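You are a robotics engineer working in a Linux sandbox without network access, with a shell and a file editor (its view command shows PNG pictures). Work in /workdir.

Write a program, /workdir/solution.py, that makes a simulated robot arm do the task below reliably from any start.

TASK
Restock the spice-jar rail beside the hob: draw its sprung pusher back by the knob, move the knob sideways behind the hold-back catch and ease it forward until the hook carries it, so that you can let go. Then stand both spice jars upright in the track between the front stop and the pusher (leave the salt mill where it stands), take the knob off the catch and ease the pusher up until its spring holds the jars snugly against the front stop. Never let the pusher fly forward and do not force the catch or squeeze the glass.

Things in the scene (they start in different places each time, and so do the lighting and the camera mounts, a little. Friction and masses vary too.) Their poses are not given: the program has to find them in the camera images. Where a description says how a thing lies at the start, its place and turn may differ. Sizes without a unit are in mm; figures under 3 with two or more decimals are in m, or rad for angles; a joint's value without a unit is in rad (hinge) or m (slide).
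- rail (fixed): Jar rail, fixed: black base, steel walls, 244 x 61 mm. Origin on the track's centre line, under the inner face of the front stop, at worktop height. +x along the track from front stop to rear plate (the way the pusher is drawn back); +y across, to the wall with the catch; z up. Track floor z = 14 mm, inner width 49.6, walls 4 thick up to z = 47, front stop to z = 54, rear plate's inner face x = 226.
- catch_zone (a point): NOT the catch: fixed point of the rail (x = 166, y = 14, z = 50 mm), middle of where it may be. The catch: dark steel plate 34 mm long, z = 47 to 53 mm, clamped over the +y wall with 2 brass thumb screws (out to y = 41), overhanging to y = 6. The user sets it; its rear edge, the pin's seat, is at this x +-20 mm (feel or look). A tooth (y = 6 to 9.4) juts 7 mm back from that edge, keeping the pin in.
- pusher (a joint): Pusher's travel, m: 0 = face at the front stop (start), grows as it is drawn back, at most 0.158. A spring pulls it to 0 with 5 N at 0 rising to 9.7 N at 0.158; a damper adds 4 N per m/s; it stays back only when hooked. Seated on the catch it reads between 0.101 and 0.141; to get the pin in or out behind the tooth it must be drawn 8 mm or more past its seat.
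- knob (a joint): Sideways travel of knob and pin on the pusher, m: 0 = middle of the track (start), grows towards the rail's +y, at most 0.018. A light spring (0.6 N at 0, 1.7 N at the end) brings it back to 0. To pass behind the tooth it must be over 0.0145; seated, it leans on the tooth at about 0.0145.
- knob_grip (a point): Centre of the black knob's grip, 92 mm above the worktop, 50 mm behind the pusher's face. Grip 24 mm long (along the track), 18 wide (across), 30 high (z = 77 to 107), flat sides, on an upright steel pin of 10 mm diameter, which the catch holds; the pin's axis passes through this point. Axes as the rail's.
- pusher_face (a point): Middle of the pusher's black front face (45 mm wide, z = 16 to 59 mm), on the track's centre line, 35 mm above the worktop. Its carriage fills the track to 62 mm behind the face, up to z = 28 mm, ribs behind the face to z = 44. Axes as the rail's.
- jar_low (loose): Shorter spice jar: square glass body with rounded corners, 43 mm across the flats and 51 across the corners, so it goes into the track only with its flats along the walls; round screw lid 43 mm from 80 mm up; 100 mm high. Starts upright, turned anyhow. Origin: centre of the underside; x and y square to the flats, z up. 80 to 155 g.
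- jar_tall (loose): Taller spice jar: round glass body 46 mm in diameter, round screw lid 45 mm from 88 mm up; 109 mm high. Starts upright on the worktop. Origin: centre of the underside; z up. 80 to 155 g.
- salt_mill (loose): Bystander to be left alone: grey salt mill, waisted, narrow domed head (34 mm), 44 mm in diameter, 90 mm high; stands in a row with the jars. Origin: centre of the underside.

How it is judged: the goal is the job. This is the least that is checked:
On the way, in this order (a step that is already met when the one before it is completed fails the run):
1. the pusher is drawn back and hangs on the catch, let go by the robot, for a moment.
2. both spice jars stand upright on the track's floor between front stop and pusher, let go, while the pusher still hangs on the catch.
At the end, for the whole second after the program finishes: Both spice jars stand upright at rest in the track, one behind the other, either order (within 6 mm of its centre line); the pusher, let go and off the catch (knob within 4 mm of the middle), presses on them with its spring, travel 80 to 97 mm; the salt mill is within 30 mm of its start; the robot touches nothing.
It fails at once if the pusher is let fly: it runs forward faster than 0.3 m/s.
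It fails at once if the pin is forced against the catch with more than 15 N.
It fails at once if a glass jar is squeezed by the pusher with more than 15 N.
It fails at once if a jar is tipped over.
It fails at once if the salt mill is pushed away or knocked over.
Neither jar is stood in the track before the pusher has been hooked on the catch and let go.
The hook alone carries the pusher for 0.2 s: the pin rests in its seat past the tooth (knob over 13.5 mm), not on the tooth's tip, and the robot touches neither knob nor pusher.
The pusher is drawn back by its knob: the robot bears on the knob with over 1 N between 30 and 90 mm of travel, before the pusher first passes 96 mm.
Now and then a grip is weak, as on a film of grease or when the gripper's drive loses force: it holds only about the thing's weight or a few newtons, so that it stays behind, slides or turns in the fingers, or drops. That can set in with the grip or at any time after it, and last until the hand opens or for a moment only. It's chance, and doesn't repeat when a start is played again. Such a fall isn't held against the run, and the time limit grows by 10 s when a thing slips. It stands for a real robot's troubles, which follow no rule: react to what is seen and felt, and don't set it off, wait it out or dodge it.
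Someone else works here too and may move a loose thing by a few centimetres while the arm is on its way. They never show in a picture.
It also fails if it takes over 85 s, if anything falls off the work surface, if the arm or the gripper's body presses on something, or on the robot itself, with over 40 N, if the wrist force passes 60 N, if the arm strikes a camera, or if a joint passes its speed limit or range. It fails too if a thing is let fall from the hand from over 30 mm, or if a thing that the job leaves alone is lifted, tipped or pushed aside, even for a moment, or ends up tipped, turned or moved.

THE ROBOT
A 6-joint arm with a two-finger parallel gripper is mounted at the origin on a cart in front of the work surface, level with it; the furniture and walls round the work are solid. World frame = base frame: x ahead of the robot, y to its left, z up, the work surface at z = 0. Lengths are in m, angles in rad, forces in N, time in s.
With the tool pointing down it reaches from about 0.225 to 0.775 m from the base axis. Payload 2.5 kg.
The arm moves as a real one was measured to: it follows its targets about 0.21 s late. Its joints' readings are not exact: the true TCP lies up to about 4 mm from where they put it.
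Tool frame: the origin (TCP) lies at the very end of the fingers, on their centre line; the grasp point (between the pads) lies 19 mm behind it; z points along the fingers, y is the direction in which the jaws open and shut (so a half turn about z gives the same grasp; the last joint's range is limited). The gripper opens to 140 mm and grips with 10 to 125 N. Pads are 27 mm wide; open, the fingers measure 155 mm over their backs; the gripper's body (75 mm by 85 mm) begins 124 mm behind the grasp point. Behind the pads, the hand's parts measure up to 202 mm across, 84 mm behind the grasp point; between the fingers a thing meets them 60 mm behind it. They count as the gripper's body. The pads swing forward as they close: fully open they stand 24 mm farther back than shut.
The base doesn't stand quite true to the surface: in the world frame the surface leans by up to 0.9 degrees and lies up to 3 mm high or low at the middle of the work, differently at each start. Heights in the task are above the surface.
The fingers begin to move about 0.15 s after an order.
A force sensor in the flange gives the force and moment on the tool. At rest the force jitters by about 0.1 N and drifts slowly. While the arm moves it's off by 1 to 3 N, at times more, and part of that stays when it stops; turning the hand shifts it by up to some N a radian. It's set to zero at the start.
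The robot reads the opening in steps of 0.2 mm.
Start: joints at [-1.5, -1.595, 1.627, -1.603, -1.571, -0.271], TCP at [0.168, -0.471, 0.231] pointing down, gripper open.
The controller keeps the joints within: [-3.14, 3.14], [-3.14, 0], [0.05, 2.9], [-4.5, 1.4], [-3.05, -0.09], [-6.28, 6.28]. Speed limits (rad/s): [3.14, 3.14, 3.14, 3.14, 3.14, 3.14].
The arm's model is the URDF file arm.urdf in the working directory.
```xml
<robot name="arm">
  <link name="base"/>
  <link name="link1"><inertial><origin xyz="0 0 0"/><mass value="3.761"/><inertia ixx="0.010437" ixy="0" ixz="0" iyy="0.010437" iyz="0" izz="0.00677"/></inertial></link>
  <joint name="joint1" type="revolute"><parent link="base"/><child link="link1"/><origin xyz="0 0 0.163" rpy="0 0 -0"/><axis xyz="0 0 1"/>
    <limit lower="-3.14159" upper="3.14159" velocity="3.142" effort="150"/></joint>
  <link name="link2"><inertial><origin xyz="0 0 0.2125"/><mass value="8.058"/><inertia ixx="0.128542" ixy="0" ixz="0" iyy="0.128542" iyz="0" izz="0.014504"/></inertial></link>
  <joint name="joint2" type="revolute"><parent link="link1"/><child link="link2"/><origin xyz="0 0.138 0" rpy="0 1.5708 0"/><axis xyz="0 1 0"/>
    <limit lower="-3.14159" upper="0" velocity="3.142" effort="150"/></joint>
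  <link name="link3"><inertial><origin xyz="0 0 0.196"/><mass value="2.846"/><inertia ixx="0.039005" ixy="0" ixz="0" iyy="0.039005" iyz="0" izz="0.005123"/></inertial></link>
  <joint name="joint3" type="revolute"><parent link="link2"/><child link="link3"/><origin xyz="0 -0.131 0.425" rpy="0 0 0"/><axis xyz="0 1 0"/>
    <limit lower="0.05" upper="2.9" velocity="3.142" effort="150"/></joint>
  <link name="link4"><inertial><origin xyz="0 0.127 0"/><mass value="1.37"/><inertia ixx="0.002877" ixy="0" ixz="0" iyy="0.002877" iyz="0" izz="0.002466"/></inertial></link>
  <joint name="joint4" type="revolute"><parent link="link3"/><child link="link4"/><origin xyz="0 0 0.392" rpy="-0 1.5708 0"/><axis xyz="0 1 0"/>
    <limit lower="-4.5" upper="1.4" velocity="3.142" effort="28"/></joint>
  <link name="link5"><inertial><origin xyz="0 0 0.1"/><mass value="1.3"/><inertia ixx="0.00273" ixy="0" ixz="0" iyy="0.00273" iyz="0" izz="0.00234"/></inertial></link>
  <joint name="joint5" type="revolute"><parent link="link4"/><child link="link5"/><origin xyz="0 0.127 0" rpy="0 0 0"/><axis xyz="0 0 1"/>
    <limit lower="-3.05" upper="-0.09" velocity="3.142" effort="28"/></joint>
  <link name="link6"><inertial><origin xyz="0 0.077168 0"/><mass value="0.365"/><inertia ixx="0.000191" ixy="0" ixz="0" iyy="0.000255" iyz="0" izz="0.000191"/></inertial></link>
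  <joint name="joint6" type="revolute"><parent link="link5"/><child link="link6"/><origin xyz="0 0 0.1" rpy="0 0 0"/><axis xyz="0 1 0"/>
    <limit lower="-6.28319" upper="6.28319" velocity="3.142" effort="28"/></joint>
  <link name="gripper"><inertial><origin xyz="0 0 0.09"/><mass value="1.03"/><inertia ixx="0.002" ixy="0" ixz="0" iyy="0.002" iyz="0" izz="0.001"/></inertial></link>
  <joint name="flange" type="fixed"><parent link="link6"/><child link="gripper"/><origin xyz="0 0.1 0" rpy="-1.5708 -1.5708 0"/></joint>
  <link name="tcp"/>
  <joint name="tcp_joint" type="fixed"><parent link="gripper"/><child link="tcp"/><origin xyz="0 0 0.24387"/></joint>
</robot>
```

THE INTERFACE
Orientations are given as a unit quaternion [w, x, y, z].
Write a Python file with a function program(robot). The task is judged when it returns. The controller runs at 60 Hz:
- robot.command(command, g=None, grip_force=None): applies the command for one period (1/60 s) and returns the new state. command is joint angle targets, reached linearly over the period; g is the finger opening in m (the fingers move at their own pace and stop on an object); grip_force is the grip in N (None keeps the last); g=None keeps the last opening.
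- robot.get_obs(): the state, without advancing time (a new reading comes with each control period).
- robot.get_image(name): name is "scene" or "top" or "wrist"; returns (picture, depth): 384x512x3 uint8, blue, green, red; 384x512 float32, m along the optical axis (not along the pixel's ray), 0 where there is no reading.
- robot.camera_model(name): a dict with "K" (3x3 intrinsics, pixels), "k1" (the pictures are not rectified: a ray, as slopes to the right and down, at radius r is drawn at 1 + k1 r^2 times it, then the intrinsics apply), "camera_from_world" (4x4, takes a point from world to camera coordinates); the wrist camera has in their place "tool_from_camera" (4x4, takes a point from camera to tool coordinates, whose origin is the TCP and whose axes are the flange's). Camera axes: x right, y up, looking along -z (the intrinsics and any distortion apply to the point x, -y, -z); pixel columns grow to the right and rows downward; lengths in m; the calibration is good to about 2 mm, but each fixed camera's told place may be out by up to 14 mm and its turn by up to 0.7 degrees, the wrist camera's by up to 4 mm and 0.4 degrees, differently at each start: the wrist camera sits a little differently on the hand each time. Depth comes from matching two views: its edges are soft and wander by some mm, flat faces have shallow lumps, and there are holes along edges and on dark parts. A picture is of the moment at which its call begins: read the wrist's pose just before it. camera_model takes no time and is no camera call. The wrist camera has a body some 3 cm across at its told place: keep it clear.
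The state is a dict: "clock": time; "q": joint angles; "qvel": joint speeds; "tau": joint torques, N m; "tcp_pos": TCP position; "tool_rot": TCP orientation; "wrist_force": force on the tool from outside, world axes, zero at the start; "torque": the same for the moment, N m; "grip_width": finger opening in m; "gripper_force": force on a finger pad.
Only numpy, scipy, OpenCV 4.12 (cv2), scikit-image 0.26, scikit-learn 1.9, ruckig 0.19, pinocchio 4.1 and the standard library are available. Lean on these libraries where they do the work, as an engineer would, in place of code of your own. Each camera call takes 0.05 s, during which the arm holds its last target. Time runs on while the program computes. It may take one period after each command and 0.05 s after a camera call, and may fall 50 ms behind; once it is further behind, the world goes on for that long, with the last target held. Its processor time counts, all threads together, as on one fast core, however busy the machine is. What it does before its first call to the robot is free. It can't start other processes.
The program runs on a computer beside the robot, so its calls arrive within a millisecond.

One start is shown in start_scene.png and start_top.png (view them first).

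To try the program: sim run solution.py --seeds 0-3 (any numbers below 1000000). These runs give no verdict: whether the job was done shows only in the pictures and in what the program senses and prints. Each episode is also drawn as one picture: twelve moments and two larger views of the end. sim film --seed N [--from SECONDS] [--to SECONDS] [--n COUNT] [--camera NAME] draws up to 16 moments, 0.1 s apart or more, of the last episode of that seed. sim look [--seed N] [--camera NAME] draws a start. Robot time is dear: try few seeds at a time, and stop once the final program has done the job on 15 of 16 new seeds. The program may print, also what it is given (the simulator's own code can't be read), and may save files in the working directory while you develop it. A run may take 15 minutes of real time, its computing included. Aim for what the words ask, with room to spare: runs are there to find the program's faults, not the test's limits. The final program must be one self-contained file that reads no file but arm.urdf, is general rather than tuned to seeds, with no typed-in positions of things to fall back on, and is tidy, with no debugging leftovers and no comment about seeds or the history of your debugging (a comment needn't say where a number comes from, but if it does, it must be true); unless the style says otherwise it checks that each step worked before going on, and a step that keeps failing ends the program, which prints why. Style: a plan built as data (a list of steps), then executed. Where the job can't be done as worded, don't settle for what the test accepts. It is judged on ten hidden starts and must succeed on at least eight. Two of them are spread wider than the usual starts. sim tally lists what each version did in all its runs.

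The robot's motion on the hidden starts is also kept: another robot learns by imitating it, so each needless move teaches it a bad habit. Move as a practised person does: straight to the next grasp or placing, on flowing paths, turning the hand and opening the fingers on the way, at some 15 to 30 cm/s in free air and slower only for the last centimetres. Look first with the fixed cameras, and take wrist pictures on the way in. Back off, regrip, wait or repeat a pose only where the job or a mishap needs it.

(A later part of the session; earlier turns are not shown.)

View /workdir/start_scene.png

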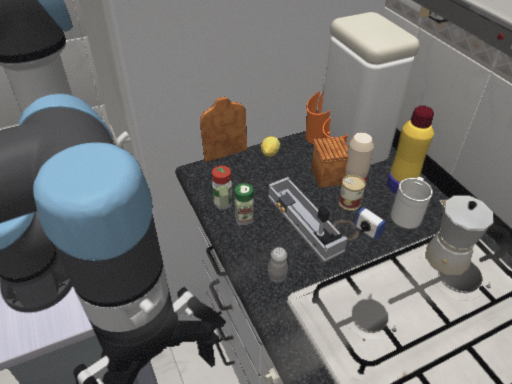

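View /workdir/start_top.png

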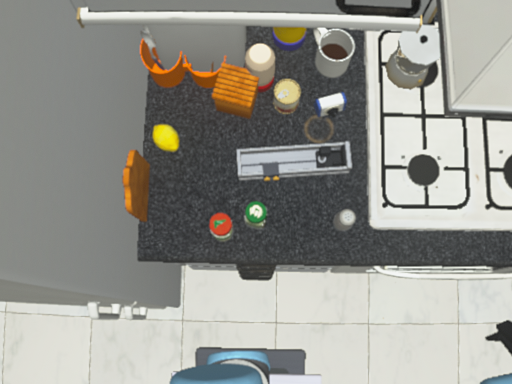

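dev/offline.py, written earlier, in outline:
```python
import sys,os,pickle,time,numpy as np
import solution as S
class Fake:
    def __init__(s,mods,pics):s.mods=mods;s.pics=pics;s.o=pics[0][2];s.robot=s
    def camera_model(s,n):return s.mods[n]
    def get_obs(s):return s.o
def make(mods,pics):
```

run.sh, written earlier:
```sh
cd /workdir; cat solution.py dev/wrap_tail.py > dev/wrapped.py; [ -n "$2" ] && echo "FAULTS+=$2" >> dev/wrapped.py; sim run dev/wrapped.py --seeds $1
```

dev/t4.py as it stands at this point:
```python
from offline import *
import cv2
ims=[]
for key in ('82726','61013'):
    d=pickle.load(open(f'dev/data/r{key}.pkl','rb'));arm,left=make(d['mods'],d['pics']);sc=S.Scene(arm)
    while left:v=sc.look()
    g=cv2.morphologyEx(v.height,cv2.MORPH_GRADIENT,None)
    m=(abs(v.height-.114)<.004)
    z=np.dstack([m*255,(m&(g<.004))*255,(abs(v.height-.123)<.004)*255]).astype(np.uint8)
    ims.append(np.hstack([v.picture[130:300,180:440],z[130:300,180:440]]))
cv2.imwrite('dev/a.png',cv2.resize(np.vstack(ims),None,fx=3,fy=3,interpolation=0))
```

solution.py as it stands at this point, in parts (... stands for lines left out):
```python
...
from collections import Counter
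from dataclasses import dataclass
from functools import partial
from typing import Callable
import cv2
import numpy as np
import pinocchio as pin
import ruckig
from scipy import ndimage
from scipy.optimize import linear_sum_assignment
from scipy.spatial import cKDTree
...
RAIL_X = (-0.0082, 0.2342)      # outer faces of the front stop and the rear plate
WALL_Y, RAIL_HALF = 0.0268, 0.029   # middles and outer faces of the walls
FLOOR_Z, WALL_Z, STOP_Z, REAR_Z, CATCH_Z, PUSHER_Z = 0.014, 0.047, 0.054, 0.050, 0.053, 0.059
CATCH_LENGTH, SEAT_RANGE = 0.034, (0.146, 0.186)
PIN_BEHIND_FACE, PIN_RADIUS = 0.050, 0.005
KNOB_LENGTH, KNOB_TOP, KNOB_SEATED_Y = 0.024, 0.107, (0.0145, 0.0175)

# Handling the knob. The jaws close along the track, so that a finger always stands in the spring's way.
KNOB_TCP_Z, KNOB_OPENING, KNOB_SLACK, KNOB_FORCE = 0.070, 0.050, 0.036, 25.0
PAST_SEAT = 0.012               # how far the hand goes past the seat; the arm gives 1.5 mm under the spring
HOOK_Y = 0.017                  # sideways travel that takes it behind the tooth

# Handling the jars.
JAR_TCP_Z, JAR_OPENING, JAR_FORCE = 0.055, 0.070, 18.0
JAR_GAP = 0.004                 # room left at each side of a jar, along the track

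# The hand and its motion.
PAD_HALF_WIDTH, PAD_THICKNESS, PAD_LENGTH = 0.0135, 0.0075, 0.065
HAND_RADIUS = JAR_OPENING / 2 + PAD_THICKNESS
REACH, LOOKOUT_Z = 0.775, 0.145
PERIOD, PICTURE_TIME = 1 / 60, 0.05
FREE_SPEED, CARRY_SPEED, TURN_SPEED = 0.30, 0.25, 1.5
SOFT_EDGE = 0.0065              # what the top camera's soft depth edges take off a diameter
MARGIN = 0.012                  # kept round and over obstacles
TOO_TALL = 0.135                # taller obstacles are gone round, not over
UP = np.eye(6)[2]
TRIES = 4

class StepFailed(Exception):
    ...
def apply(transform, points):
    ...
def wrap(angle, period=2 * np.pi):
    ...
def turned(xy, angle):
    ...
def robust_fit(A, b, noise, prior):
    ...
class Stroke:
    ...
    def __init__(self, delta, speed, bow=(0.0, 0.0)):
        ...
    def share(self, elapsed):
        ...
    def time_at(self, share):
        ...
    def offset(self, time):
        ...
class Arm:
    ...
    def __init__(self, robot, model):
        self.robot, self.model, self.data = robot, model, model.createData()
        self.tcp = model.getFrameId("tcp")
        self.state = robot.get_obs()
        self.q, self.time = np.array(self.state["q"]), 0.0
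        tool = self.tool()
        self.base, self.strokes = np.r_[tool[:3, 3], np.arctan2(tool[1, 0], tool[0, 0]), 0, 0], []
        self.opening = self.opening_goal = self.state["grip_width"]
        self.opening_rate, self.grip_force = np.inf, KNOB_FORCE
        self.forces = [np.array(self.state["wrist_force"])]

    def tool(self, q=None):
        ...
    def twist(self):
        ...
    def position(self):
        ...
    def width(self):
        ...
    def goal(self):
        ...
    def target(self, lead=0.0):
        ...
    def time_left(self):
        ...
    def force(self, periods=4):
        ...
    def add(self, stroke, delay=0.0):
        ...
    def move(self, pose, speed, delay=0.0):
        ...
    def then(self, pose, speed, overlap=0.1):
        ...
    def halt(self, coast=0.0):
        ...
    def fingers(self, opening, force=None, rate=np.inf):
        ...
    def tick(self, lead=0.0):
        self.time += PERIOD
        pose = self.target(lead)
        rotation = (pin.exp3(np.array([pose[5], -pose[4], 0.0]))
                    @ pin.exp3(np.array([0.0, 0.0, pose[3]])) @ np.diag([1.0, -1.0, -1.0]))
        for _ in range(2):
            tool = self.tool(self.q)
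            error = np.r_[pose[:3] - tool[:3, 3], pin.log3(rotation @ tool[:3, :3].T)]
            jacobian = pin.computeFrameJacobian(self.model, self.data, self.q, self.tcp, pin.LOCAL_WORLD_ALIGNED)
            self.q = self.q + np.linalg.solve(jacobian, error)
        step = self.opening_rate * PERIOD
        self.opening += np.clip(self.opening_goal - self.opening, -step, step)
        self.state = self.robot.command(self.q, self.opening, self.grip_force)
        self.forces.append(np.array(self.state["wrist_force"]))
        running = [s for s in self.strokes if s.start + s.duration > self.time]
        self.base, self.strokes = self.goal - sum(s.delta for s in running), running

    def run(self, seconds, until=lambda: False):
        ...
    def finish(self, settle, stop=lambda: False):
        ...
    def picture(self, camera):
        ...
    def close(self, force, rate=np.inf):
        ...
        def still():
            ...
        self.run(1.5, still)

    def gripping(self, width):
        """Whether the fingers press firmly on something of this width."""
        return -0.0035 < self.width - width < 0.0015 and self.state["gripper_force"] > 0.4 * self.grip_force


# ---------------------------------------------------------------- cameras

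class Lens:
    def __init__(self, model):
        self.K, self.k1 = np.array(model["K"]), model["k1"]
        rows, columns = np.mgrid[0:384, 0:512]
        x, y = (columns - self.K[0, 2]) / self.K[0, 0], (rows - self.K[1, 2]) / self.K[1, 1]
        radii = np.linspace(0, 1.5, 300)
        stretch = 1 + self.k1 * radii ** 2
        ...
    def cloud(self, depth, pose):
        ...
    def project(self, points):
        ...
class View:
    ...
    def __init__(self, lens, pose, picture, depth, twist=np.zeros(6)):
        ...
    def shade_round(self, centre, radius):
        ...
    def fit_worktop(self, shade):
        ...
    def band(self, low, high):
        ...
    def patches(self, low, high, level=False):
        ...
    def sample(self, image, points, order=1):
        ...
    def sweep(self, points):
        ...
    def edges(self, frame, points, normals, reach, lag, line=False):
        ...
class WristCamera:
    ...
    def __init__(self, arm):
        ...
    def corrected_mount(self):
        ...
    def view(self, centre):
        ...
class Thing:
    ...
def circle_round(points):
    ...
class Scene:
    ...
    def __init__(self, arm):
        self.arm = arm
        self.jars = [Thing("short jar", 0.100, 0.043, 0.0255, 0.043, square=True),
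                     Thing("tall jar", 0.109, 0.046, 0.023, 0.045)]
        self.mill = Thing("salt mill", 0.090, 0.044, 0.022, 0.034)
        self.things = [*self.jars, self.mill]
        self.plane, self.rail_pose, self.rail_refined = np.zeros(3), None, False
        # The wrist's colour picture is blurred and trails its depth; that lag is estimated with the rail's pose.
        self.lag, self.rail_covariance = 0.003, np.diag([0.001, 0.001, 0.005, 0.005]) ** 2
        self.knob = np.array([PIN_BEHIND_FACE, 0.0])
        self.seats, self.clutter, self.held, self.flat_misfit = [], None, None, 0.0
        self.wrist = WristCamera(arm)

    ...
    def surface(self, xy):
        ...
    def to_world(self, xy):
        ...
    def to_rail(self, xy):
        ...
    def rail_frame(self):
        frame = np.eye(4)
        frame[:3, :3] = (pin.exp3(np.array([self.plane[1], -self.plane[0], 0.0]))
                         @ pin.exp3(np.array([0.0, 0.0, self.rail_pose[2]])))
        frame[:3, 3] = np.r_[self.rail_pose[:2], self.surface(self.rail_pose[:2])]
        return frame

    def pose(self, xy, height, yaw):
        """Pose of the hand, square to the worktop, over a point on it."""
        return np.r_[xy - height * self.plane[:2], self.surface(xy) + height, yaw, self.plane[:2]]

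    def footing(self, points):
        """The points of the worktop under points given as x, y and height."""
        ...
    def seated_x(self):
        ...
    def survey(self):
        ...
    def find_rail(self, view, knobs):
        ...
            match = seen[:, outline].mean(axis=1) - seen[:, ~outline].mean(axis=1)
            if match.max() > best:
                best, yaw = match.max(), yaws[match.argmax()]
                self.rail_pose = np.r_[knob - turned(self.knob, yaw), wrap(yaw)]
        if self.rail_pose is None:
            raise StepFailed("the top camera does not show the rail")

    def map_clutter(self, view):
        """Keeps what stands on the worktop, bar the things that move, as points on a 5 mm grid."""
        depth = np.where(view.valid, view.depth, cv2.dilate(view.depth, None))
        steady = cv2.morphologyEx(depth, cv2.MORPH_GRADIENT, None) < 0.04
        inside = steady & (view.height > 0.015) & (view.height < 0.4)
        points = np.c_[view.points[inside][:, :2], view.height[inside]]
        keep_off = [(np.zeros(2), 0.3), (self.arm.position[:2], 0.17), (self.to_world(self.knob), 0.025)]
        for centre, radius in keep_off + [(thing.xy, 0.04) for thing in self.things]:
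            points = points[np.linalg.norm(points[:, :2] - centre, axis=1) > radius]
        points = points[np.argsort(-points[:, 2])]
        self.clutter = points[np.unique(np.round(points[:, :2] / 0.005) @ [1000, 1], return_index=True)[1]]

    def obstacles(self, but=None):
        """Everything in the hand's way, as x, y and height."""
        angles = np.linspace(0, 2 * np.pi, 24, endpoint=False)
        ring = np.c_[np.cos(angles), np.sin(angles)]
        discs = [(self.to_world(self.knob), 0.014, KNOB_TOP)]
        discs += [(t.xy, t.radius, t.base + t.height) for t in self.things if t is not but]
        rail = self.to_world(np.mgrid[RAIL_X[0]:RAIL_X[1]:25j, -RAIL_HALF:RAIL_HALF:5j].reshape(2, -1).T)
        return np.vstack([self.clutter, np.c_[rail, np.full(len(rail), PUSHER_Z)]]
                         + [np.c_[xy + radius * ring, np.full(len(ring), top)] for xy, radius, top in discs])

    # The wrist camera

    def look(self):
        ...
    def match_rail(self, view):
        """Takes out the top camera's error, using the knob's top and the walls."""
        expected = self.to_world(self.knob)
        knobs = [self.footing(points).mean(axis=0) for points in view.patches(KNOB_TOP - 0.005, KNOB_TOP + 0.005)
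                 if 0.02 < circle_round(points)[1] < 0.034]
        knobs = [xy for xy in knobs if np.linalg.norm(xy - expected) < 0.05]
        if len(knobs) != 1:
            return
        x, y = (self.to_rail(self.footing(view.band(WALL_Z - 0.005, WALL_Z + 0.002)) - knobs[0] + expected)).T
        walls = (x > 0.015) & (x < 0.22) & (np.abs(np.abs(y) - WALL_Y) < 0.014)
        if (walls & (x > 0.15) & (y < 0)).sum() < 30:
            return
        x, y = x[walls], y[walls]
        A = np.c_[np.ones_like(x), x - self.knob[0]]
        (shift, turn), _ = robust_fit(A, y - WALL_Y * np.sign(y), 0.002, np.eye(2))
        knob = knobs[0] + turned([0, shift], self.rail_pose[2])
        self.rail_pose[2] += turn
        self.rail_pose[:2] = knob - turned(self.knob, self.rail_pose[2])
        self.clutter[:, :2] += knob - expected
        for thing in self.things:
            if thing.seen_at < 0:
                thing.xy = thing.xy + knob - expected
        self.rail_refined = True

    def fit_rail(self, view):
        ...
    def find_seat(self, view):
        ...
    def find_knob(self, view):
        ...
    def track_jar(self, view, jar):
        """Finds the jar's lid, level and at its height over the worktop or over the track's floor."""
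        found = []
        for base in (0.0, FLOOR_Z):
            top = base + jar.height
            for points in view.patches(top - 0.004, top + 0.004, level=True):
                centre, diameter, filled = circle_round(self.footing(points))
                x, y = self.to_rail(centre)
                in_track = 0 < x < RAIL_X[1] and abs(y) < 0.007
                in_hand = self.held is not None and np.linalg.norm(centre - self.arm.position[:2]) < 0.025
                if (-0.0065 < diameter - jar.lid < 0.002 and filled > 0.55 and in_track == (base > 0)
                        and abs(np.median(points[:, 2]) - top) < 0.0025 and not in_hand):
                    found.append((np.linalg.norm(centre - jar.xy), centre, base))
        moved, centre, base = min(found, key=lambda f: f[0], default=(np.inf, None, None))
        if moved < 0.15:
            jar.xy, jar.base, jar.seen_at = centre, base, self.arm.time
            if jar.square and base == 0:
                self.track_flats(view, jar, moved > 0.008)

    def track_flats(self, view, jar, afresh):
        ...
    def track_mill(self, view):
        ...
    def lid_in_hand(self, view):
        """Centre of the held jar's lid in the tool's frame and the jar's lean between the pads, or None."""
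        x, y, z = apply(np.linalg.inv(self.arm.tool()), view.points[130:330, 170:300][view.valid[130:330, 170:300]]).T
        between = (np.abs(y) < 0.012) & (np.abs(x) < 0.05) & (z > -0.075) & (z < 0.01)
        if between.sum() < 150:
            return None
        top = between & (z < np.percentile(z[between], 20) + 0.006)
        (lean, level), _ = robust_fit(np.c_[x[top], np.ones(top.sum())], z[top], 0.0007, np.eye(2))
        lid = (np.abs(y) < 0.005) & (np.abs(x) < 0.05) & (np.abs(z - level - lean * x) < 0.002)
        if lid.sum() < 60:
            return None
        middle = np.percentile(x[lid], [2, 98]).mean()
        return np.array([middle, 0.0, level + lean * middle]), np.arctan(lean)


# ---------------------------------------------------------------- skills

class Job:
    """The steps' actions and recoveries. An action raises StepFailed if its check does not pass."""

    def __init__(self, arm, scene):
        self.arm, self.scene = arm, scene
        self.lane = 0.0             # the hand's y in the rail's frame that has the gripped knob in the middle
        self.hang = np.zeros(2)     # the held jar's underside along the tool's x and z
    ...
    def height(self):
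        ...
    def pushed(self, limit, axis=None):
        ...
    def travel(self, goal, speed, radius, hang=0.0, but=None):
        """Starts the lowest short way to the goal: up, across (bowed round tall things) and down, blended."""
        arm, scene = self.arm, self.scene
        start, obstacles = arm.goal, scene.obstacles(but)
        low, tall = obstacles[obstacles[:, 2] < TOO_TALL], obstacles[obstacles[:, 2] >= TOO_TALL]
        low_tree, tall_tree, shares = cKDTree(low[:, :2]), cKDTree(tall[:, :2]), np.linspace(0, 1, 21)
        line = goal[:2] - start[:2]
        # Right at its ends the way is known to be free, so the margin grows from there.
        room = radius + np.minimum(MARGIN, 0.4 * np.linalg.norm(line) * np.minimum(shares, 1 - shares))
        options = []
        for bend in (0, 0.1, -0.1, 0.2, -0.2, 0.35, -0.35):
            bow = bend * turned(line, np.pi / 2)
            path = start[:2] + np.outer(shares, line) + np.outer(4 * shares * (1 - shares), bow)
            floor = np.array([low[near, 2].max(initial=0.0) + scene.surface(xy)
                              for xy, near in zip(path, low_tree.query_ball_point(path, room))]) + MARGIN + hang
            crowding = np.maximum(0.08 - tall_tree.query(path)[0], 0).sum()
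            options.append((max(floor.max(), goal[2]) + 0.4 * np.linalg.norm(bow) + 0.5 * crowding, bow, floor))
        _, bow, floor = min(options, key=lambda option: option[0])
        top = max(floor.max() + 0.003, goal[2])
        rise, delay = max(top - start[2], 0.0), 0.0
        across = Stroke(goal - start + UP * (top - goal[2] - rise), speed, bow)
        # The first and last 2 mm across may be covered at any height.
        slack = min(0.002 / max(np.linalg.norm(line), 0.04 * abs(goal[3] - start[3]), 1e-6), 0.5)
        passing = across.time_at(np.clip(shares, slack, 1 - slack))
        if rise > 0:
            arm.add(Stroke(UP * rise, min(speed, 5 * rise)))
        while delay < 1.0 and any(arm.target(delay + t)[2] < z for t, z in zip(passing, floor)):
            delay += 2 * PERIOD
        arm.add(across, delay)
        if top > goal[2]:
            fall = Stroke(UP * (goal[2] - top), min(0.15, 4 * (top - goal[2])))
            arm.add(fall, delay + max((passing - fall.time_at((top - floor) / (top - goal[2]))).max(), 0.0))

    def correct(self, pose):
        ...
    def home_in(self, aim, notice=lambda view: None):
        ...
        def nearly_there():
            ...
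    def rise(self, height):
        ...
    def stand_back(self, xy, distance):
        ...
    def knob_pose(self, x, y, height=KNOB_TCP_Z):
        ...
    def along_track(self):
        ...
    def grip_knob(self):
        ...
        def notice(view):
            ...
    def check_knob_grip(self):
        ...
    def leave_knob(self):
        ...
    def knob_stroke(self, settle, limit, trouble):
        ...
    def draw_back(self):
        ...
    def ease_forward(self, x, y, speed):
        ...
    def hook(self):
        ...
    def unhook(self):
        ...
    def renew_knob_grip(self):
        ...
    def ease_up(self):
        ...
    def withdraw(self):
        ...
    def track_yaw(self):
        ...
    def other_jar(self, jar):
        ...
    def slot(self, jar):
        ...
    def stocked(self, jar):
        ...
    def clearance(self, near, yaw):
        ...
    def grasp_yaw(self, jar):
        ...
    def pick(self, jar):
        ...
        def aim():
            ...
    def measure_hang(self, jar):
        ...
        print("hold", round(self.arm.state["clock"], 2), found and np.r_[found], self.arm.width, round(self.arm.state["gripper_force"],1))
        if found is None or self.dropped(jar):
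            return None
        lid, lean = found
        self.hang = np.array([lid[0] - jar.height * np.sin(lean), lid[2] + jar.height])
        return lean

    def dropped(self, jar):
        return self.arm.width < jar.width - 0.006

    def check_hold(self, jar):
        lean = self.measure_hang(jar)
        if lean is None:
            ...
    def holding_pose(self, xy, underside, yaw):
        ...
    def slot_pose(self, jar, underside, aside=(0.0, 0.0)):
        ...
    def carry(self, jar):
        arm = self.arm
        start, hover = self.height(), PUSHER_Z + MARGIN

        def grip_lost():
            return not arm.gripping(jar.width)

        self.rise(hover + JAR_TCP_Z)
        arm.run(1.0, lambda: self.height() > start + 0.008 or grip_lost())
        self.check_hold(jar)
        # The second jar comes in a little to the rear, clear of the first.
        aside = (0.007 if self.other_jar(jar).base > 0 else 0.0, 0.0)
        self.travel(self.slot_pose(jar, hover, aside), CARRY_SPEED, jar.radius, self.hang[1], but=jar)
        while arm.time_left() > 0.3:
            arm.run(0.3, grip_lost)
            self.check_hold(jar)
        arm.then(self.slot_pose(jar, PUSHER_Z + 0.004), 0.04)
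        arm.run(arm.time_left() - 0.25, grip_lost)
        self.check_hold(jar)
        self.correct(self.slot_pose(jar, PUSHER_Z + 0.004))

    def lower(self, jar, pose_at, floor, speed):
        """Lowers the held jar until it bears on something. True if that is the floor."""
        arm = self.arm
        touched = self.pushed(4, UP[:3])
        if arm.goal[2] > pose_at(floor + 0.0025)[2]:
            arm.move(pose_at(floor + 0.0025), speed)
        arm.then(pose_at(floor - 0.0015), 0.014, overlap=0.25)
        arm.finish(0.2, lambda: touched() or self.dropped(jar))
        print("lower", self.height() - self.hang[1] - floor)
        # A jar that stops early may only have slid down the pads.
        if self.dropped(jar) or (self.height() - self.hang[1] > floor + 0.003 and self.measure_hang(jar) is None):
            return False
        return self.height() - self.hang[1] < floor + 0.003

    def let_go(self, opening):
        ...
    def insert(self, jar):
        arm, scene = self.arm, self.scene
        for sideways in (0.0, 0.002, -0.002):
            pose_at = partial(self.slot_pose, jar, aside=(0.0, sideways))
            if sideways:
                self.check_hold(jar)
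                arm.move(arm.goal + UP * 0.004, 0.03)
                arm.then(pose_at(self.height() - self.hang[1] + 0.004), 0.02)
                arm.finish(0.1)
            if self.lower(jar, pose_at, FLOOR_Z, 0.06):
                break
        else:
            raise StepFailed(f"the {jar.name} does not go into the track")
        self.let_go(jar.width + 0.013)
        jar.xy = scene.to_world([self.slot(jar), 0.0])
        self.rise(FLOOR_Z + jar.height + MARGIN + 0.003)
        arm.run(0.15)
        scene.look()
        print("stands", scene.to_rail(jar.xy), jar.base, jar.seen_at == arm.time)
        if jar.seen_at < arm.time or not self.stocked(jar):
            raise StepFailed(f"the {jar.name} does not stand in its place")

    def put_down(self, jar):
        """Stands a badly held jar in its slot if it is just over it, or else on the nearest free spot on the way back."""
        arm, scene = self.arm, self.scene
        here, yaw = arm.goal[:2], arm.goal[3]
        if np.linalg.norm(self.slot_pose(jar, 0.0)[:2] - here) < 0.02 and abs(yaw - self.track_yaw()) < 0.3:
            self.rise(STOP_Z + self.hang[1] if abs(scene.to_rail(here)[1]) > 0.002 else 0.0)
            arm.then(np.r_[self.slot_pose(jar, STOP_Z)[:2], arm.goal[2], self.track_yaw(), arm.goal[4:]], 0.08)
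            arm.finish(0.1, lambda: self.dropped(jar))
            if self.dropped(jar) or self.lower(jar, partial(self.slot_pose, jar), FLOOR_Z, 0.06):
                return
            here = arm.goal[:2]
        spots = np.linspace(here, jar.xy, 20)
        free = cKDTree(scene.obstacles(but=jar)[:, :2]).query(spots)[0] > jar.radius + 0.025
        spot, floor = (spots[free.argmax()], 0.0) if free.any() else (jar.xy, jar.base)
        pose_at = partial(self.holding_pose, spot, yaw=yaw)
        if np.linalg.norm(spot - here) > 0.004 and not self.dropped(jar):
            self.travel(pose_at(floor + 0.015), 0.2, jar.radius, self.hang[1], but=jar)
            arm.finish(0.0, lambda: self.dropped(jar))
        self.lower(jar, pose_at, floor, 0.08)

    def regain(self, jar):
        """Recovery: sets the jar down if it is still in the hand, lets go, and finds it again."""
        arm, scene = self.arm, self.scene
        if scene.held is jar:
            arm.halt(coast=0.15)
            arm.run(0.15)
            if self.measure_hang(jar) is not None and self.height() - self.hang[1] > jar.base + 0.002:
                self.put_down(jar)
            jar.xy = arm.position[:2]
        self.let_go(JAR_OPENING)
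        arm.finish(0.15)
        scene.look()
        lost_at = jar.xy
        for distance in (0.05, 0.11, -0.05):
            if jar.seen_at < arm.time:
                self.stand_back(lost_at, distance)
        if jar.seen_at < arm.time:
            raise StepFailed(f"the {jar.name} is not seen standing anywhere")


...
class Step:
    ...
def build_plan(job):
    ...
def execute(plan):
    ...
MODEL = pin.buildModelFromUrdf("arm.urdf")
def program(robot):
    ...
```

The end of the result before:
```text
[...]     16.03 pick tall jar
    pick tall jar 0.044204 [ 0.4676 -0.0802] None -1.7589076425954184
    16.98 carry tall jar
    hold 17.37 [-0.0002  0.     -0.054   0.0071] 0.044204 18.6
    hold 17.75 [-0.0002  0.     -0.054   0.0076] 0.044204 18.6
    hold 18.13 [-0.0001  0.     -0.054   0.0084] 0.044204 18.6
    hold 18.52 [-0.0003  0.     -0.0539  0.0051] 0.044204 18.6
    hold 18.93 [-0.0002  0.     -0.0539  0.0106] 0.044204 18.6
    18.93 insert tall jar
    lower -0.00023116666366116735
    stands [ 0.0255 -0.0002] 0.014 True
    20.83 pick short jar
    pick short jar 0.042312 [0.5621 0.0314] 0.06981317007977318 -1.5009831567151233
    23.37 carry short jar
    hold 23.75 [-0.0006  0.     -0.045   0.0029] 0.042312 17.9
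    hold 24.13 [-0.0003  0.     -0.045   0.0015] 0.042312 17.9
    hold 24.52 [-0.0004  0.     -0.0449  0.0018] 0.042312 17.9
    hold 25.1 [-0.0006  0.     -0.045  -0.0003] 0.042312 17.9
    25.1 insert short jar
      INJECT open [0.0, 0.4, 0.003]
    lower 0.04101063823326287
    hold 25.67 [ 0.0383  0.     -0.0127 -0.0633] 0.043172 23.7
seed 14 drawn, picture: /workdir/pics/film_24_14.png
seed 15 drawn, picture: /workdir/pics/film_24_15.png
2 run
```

```bash
cd /workdir; sim film --seed 14 --from 27.3 --to 29.2 --n 12 --camera wrist; sim film --seed 14 --from 27.3 --to 29.2 --n 12 --camera scene; ls -t dev/data | head -3
```

```text
picture: /workdir/pics/part_0_14.png
picture: /workdir/pics/part_1_14.png
r31300.pkl
r26476.pkl
r83886.pkl
```

View /workdir/pics/part_0_14.png

View /workdir/pics/part_1_14.png

```bash
cd /workdir; cat > dev/t8.py <<'E'
from offline import *
import glob
for f in sorted(glob.glob('dev/data/r*.pkl')):
    d=pickle.load(open(f,'rb'));p=[p for p in d['pics'] if p[0]=='top'][0];m=d['mods']['top']
    v=S.View(S.Lens(m),np.linalg.inv(m['camera_from_world']),p[3],p[4]);v.fit_worktop(v.shade_round((0,0),.775))
    import cv2
    dep=np.where(v.valid,v.depth,cv2.dilate(v.depth,None));st=cv2.morphologyEx(dep,cv2.MORPH_GRADIENT,None)<.04
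    k=st&(v.height>.42)&(abs(v.points[...,1]+0.0)<.2)&(v.points[...,0]>.45)
    P=np.c_[v.points[k][:,:2],v.height[k]]
    T=np.array([l[3]['tcp_pos'] for l in d['log']]);near=T[T[:,0]>.61]
    print(f[-9:-4],len(P),np.percentile(P[:,2],[0,1,10,50,100]),np.percentile(P[:,0],[0,1,50]),'max tcp z at x>.61',near[near[:,2].argmax()] if len(near) else '',T[:,0].max())
E
python3 dev/t8.py
```

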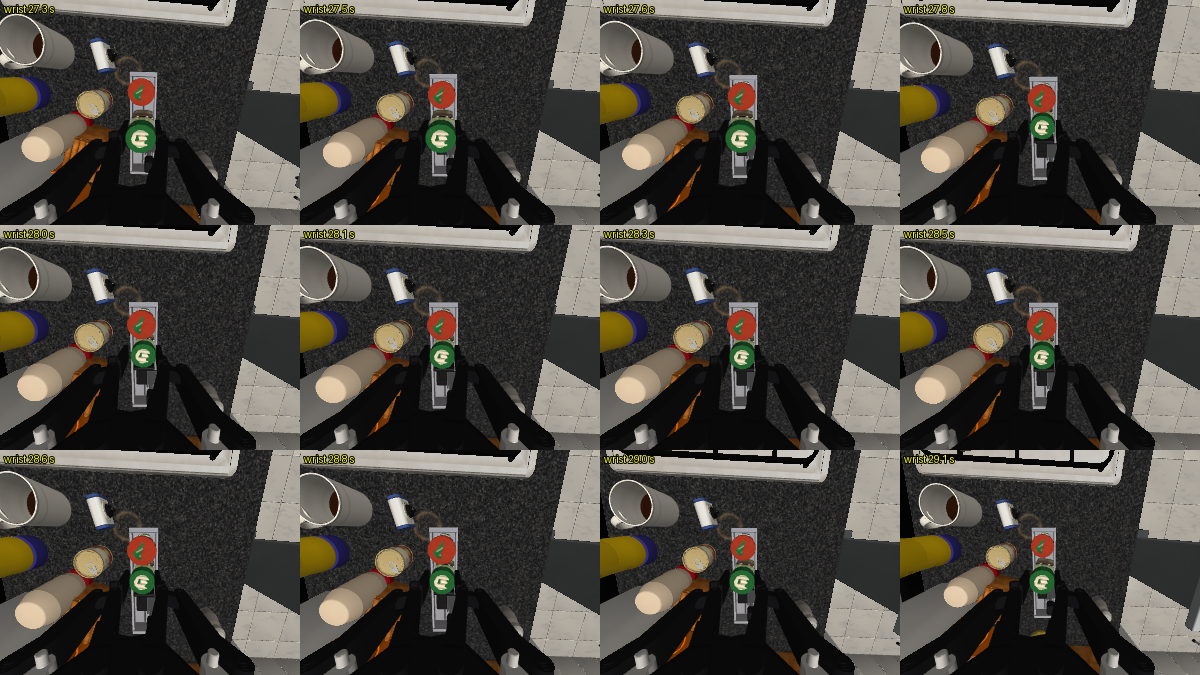

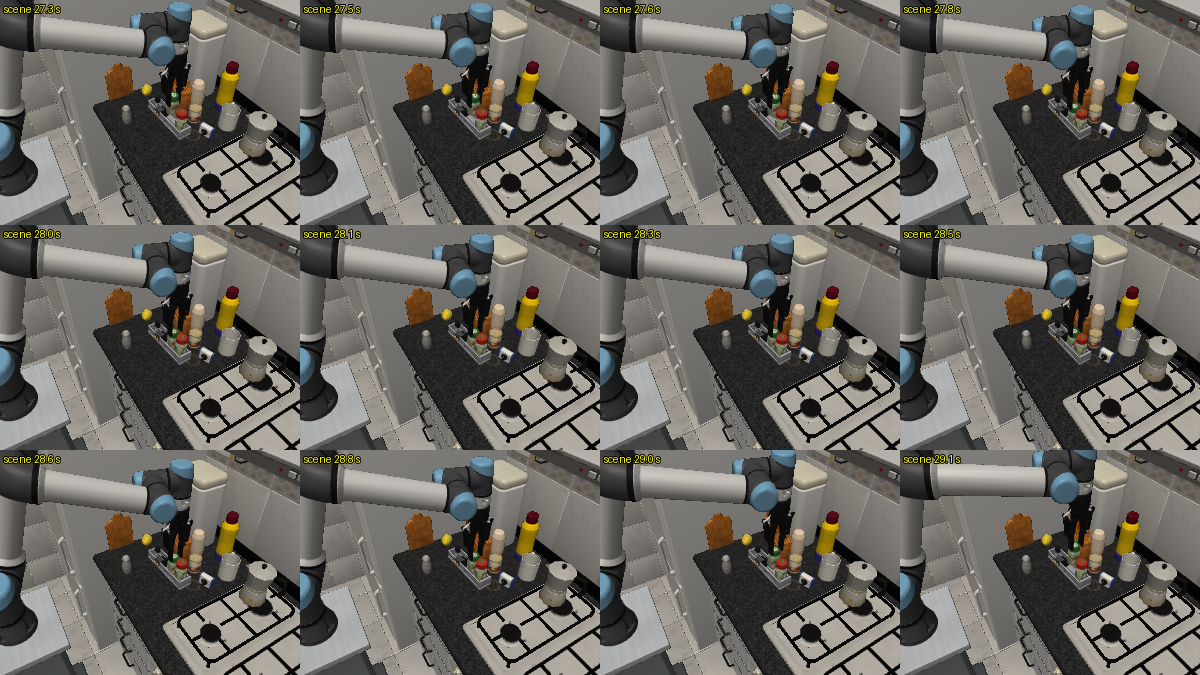

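```text
02718 2875 [0.5338 0.5495 0.5782 0.5881 0.6024] [0.6594 0.6615 0.6655] max tcp z at x>.61 [0.6134 0.0148 0.1443] 0.6231656787343606
05686 3387 [0.5378 0.5516 0.5817 0.591  0.6106] [0.6539 0.6553 0.6601] max tcp z at x>.61 [0.6337 0.0325 0.1434] 0.6428321926254507
10351 6126 [0.5354 0.5637 0.5851 0.5958 0.679 ] [0.6448 0.6468 0.6787] max tcp z at x>.61 [ 0.6403 -0.0348  0.1484] 0.6548525289665784
11733 6594 [0.5315 0.5618 0.5841 0.5978 0.6733] [0.6634 0.6656 0.6733] max tcp z at x>.61  0.5596645928585631
26476 6512 [0.5349 0.5612 0.5847 0.5969 0.6786] [0.6225 0.624  0.6545] max tcp z at x>.61 [0.6498 0.0354 0.1362] 0.6603009048956178
29974 5914 [0.5332 0.5587 0.5845 0.5964 0.678 ] [0.6462 0.6476 0.6774] max tcp z at x>.61 [ 0.6388 -0.0777  0.1397] 0.6502116691366476
30348 4609 [0.5345 0.5578 0.583  0.5929 0.6313] [0.6691 0.6704 0.6773] max tcp z at x>.61 [0.6149 0.0136 0.1387] 0.6281864870169683
31300 2925 [0.5317 0.5468 0.5785 0.5886 0.608 ] [0.6763 0.6778 0.6827] max tcp z at x>.61  0.5431153831845748
56114 6594 [0.5378 0.5626 0.5867 0.601  0.6803] [0.6384 0.6407 0.6721] max tcp z at x>.61 [ 0.6219 -0.0454  0.139 ] 0.6302123227896675
57332 4363 [0.5351 0.5601 0.5818 0.5913 0.6782] [0.6528 0.6556 0.6847] max tcp z at x>.61 [ 0.6117 -0.1141  0.1427] 0.6569757138892981
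61013 9212 [0.5337 0.5684 0.5857 0.6117 0.6807] [0.6347 0.6368 0.6695] max tcp z at x>.61 [0.6499 0.0027 0.1399] 0.6625940264880832
64640 3860 [0.5409 0.561  0.5824 0.5916 0.6774] [0.6401 0.6439 0.6712] max tcp z at x>.61 [ 0.6418 -0.0536  0.1447] 0.6522185574495168
82726 5410 [0.5349 0.5598 0.584  0.5947 0.678 ] [0.6297 0.6317 0.6626] max tcp z at x>.61 [ 0.6191 -0.067   0.1421] 0.6250233603590308
83886 6118 [0.5349 0.5608 0.5855 0.5975 0.68  ] [0.6271 0.6294 0.6617] max tcp z at x>.61 [0.6357 0.0045 0.1446] 0.6464055423533136
```

```bash
cd /workdir; python3 - <<'E'
s=open('solution.py').read()
def rep(a,b):
    global s
    assert s.count(a)==1,(s.count(a),a)
    s=s.replace(a,b)
def cut(a,b,new):
    global s
    assert s.count(a)==1,a
    i=s.index(a);j=s.index(b,i) if b else len(s);s=s[:i]+new+s[j:]
rep("0.055, 0.070, 18.0","0.050, 0.070, 18.0")
rep("REACH, LOOKOUT_Z = 0.775, 0.145\n","WRIST_TOP, WRIST_RADIUS = 0.40, 0.045   # the top of the wrist, over the TCP\nREACH, LOOKOUT_Z = 0.775, 0.145\n")
rep("self.opening_rate, self.grip_force = np.inf, KNOB_FORCE","self.opening_rate, self.grip_force, self.firm_at = np.inf, KNOB_FORCE, -np.inf")
rep('''        self.forces.append(np.array(self.state["wrist_force"]))
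''','''        self.forces.append(np.array(self.state["wrist_force"]))
        if self.state["gripper_force"] > 0.5 * self.grip_force:
            self.firm_at = self.time
''')
cut('''        """Whether the fingers press firmly''',"\n\n# ---------------------------------------------------------------- cameras",'''        """Whether the fingers hold something of this width firmly, a passing dip in their force aside."""
        return -0.0035 < self.width - width < 0.0015 and self.time - self.firm_at < 0.12
''')
rep("self.seats, self.clutter, self.held, self.flat_misfit = [], None, None, 0.0","self.seats, self.held, self.flat_misfit = [], None, 0.0\n        self.clutter = self.overhead = None")
cut("    def map_clutter","    def obstacles",'''    def map_clutter(self, view):
        """Keeps what stands on the worktop, bar the things that move, and what hangs over it."""
        depth = np.where(view.valid, view.depth, cv2.dilate(view.depth, None))
        steady = (cv2.morphologyEx(depth, cv2.MORPH_GRADIENT, None) < 0.04) & (view.height > 0.015)
        points = np.c_[view.points[steady][:, :2], view.height[steady]]
        for centre, radius in (np.zeros(2), 0.3), (self.arm.position[:2], 0.17):    # the robot itself
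            points = points[np.linalg.norm(points[:, :2] - centre, axis=1) > radius]
        self.overhead, points = points[points[:, 2] > WRIST_TOP + 0.1][::8], points[points[:, 2] < WRIST_TOP]
        for centre, radius in [(self.to_world(self.knob), 0.025)] + [(thing.xy, 0.04) for thing in self.things]:
            points = points[np.linalg.norm(points[:, :2] - centre, axis=1) > radius]
        points = points[np.argsort(-points[:, 2])]
        self.clutter = points[np.unique(np.round(points[:, :2] / 0.005) @ [1000, 1], return_index=True)[1]]

    def headroom(self, path):
        """How high the TCP may go at each point of a path before the wrist nears something overhead."""
        near = cKDTree(self.overhead[:, :2]).query_ball_point(path, WRIST_RADIUS + MARGIN)
        undersides = [np.median(self.overhead[some, 2]) if len(some) > 5 else np.inf for some in near]
        return np.array(undersides) - WRIST_TOP - 2.5 * MARGIN

''')
rep("        self.clutter[:, :2] += knob - expected\n","        self.clutter[:, :2] += knob - expected\n        self.overhead[:, :2] += knob - expected\n")
rep('''            options.append((max(floor.max(), goal[2]) + 0.4 * np.linalg.norm(bow) + 0.5 * crowding, bow, floor))
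''','''            heights = np.maximum.accumulate(floor[::-1])[::-1]
            too_high = max((heights - scene.headroom(path)).max(), 0) if floor.max() > LOOKOUT_Z else 0.0
            cost = max(floor.max(), goal[2]) + 0.4 * np.linalg.norm(bow) + 0.5 * crowding + 10 * too_high
            options.append((cost, bow, floor))
''')
rep('''                x, y = self.to_rail(centre)
                in_track = 0 < x < RAIL_X[1] and abs(y) < 0.007
''','')
rep("in_track == (base > 0)","self.floor_at(centre) == base")
rep('''    def pose(self, xy, height, yaw):''','''    def floor_at(self, xy):
        """Height at which a jar would stand there."""
        x, y = self.to_rail(xy)
        return FLOOR_Z if 0 < x < RAIL_X[1] and abs(y) < 0.007 else 0.0

    def pose(self, xy, height, yaw):''')
cut("        x, y, z = apply(np.linalg.inv(self.arm.tool())","\n\n# ---------------------------------------------------------------- skills",'''        x, y, z = apply(np.linalg.inv(self.arm.tool()), view.points[::2, ::2][view.valid[::2, ::2]]).T
        between = (np.abs(y) < 0.012) & (np.abs(x) < 0.015) & (z > -0.075) & (z < 0.005)
        if between.sum() < 50:
            return None
        top = between & (z < np.median(z[between]) + 0.004)
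        (lean, level), _ = robust_fit(np.c_[x[top], np.ones(top.sum())], z[top], 0.0007, np.eye(2))
        # Along the lid's middle, as far as it goes without a break: the next jar's lid may be close by.
        along = np.sort(x[(np.abs(y) < 0.005) & (np.abs(x) < 0.04) & (np.abs(z - level - lean * x) < 0.002)])
        along = max(np.split(along, np.flatnonzero(np.diff(along) > 0.003) + 1), key=len)
        if len(along) < 30:
            return None
        middle = np.percentile(along, [2, 98]).mean()
        return np.array([middle, 0.0, level + lean * middle]), np.arctan(lean)
''')
s=s.replace("self.slot_pose(jar, PUSHER_Z + 0.004)","self.slot_pose(jar, PUSHER_Z + 0.003)")
s=s.replace("FLOOR_Z, 0.06)","FLOOR_Z, INSERT_SPEED)").replace("floor, 0.08)","floor, INSERT_SPEED)")
rep("def lower(self, jar, pose_at, floor, speed):","def lower(self, jar, pose_at, floor):")
rep("arm.move(pose_at(floor + 0.0025), speed)","arm.move(pose_at(floor + 0.0025), LOWER_SPEED)")
s=s.replace(", INSERT_SPEED)",")")
rep("FREE_SPEED, CARRY_SPEED, TURN_SPEED = 0.30, 0.25, 1.5","FREE_SPEED, CARRY_SPEED, LOWER_SPEED, TURN_SPEED = 0.30, 0.25, 0.048, 1.5")
rep("self.height() - self.hang[1] > jar.base + 0.002:\n                self.put_down(jar)","self.underside() > scene.floor_at(arm.position[:2]) + 0.003:\n                self.put_down(jar)")
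s=s.replace("self.height() - self.hang[1]","self.underside()")
rep("    def dropped(self, jar):",'''    def underside(self):
        return self.height() - self.hang[1]

    def dropped(self, jar):''')
open('solution.py','w').write(s)
E
cat > dev/t9.py <<'E'
from offline import *
for key in ('26476','64640'):
    d=pickle.load(open(f'dev/data/r{key}.pkl','rb'));arm,left=make(d['mods'],d['pics']);sc=S.Scene(arm);sc.survey()
    while left:
        v=sc.look()
        if .04<arm.width<.046:t=time.time();r=sc.lid_in_hand(v);print(r and np.r_[r],round(time.time()-t,4))
    print(len(sc.overhead),sc.headroom(np.array([[x,y] for y in(-.1,.05,.17) for x in (.55,.58,.6,.62,.65)])))
E
python3 dev/t9.py; bash dev/run.sh 14-15 "[('insert',2,'open',0.0,.4,.003),('unhook',1,'open',.6,.3,.01),('carry',1,'open',.7,.3,.003)]"
```

```text
[-0.      0.     -0.0483 -0.01  ] 0.0053
[-0.0006  0.     -0.0482 -0.007 ] 0.0047
[ 0.0001  0.     -0.0481  0.003 ] 0.0051
[ 0.0001  0.     -0.0482  0.0035] 0.0048
[-0.0005  0.     -0.0568 -0.0114] 0.0047
[-0.0002  0.     -0.0568  0.0014] 0.0049
[-0.0004  0.     -0.0567  0.0033] 0.0044
[-0.0003  0.     -0.0566 -0.0035] 0.0048
4425 [   inf    inf 0.2435 0.1708 0.169     inf    inf    inf 0.163  0.1654    inf    inf    inf 0.1671 0.1677]
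[ 0.      0.     -0.0562  0.0016] 0.0049
[-0.0001  0.     -0.0562 -0.0022] 0.0048
[ 0.0002  0.     -0.0562 -0.0036] 0.0051
[-0.0001  0.     -0.0562 -0.0001] 0.006
[-0.0005  0.     -0.0376  0.0109] 0.0049
[ 0.      0.     -0.0481  0.0014] 0.0045
[ 0.0001  0.     -0.0481 -0.0039] 0.0045
[ 0.0002  0.     -0.0481 -0.015 ] 0.0049
[-0.0003  0.     -0.0458 -0.0003] 0.0048
[ 0.0001  0.     -0.0458 -0.0076] 0.0047
3914 [   inf    inf    inf 0.159  0.1615    inf    inf    inf 0.1592 0.1612    inf    inf    inf 0.1623 0.1626]
seed 14: ran (33.0 s)
  peaks (forces smoothed over 0.04 s; joint_speed as a share of its limit): {'wrist_N': 21.03, 'joint_speed': 0.45}
  printed:
    0.08 grip_knob
    3.78 draw_back
    5.42 hook
    hook 9.051448716845314 [0.1763 0.0159] 0.17774847057510906 [0.1725 0.1727 0.1729]
    7.17 pick tall jar
    pick tall jar 0.044548000000000004 [ 0.5196 -0.1076] None -1.5229366457079925
    10.08 carry tall jar
      INJECT open [0.7, 0.3, 0.003]
    hold 10.47 [ 0.      0.     -0.0556 -0.0046] 0.044204 22.3
    hold 10.83 [ 0.0004  0.     -0.0555  0.0028] 0.044204 22.3
    hold 11.08 None 0.047128 0.0
    carry the tall jar: the tall jar has left the fingers; trying again
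    11.08 regain tall jar
    hold 11.3 None 0.044892 0.0
    11.67 pick tall jar
    pick tall jar 0.044204 [ 0.5563 -0.111 ] None -1.5234908528522224
    13.43 carry tall jar
    hold 13.82 [-0.0001  0.     -0.0587 -0.0029] 0.044204 20.0
    hold 14.18 [-0.0001  0.     -0.0587  0.0011] 0.044204 20.0
    hold 14.55 [-0.0003  0.     -0.0587 -0.0046] 0.044204 20.0
    hold 15.02 [-0.0001  0.     -0.0587 -0.0048] 0.044204 20.0
    15.02 insert tall jar
    lower -0.00015340107737541082
    stands [0.0271 0.0004] 0.014 True
    17.08 pick short jar
    pick short jar 0.042484 [0.5568 0.0293] 1.0471975511965976 -2.1642082724729685
    19.57 carry short jar
    hold 19.95 [ 0.0003  0.     -0.0503 -0.0085] 0.042312 17.9
    hold 20.33 [-0.      0.     -0.0502 -0.0159] 0.042312 17.9
    hold 20.72 [ 0.0002  0.     -0.0502 -0.0085] 0.042312 18.0
    hold 21.22 [-0.0001  0.     -0.0502 -0.0044] 0.042312 18.0
    21.22 insert short jar
      INJECT open [0.0, 0.4, 0.003]
    lower 0.04032161996458645
    hold 21.82 [-0.0021  0.     -0.0109  0.0097] 0.041624 16.9
    stands [ 0.0787 -0.0012] 0.014 True
    22.22 grip_knob
    24.93 unhook
      INJECT open [0.6, 0.3, 0.01]
    take it off the catch: no firm grip on the knob (fingers at 29 mm); trying again
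    25.72 renew_knob_grip
    28.32 unhook
    28.95 ease_up
    ease 9.353423662509368 [ 0.1386 -0.0012] 0.139
    30.7 withdraw
    end short jar [ 0.0674 -0.0022] 0.014 True
    end tall jar [ 0.0247 -0.0004] 0.014 True
    The rail is restocked.
    log 74939
seed 15: ran (32.98 s, 0.07 s of it while the program computed)
  peaks (forces smoothed over 0.04 s; joint_speed as a share of its limit): {'wrist_N': 22.26, 'joint_speed': 0.45}
  printed:
    0.08 grip_knob
    3.62 draw_back
    5.23 hook
    hook 9.435945060655884 [0.1734 0.0166] 0.1750586431730826 [0.1701 0.1704 0.17  ]
    6.98 pick tall jar
    pick tall jar 0.04472 [ 0.4679 -0.079 ] None -1.758950631453521
    9.9 carry tall jar
      INJECT open [0.7, 0.3, 0.003]
    hold 10.28 [-0.0005  0.     -0.0585 -0.0011] 0.044548000000000004 17.9
    hold 10.65 [ 0.0003  0.     -0.0585 -0.0014] 0.044548000000000004 17.9
    hold 10.9 None 0.047472 0.0
    carry the tall jar: the tall jar has left the fingers; trying again
    10.9 regain tall jar
    hold 11.12 None 0.045236 0.0
    11.48 pick tall jar
    pick tall jar 0.044548000000000004 [ 0.4988 -0.0965] None -1.7558048907108255
    13.25 carry tall jar
    hold 13.63 [ 0.0008  0.     -0.0585  0.0044] 0.044548000000000004 18.2
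    hold 14.0 [ 0.0011  0.     -0.0585  0.0019] 0.044548000000000004 18.2
    hold 14.37 [ 0.001   0.     -0.0584 -0.0011] 0.044548000000000004 18.2
    hold 14.9 [ 0.001   0.     -0.0584  0.    ] 0.044548000000000004 18.2
    14.9 insert tall jar
    lower -0.00017975282019634144
    stands [ 0.0267 -0.0003] 0.014 True
    16.97 pick short jar
    pick short jar 0.042312 [0.562  0.0316] 0.06981317007977318 -1.466076571675237
    19.52 carry short jar
    hold 19.9 [-0.0004  0.     -0.0501  0.0129] 0.042312 19.2
    hold 20.28 [-0.0004  0.     -0.0501 -0.0041] 0.042312 19.2
    hold 20.67 [-0.0003  0.     -0.0501  0.007 ] 0.042312 19.2
    hold 21.27 [-0.0004  0.     -0.05   -0.0072] 0.042312 19.2
    21.27 insert short jar
      INJECT open [0.0, 0.4, 0.003]
    lower 0.040161663386794624
    hold 21.87 [ 0.0045  0.     -0.0113  0.0426] 0.041452 16.6
    stands [0.0735 0.0024] 0.014 True
    22.27 grip_knob
    24.98 unhook
      INJECT open [0.6, 0.3, 0.01]
    take it off the catch: no firm grip on the knob (fingers at 29 mm); trying again
    25.77 renew_knob_grip
    28.37 unhook
    29.0 ease_up
    ease 8.968013378313895 [ 0.1392 -0.0004] 0.139
    30.68 withdraw
    end short jar [ 0.0678 -0.0003] 0.014 True
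    end tall jar [ 0.0253 -0.0014] 0.014 True
    The rail is restocked.
    log 46330
seed 14 drawn, picture: /workdir/pics/film_26_14.png
seed 15 drawn, picture: /workdir/pics/film_26_15.png
2 run
```

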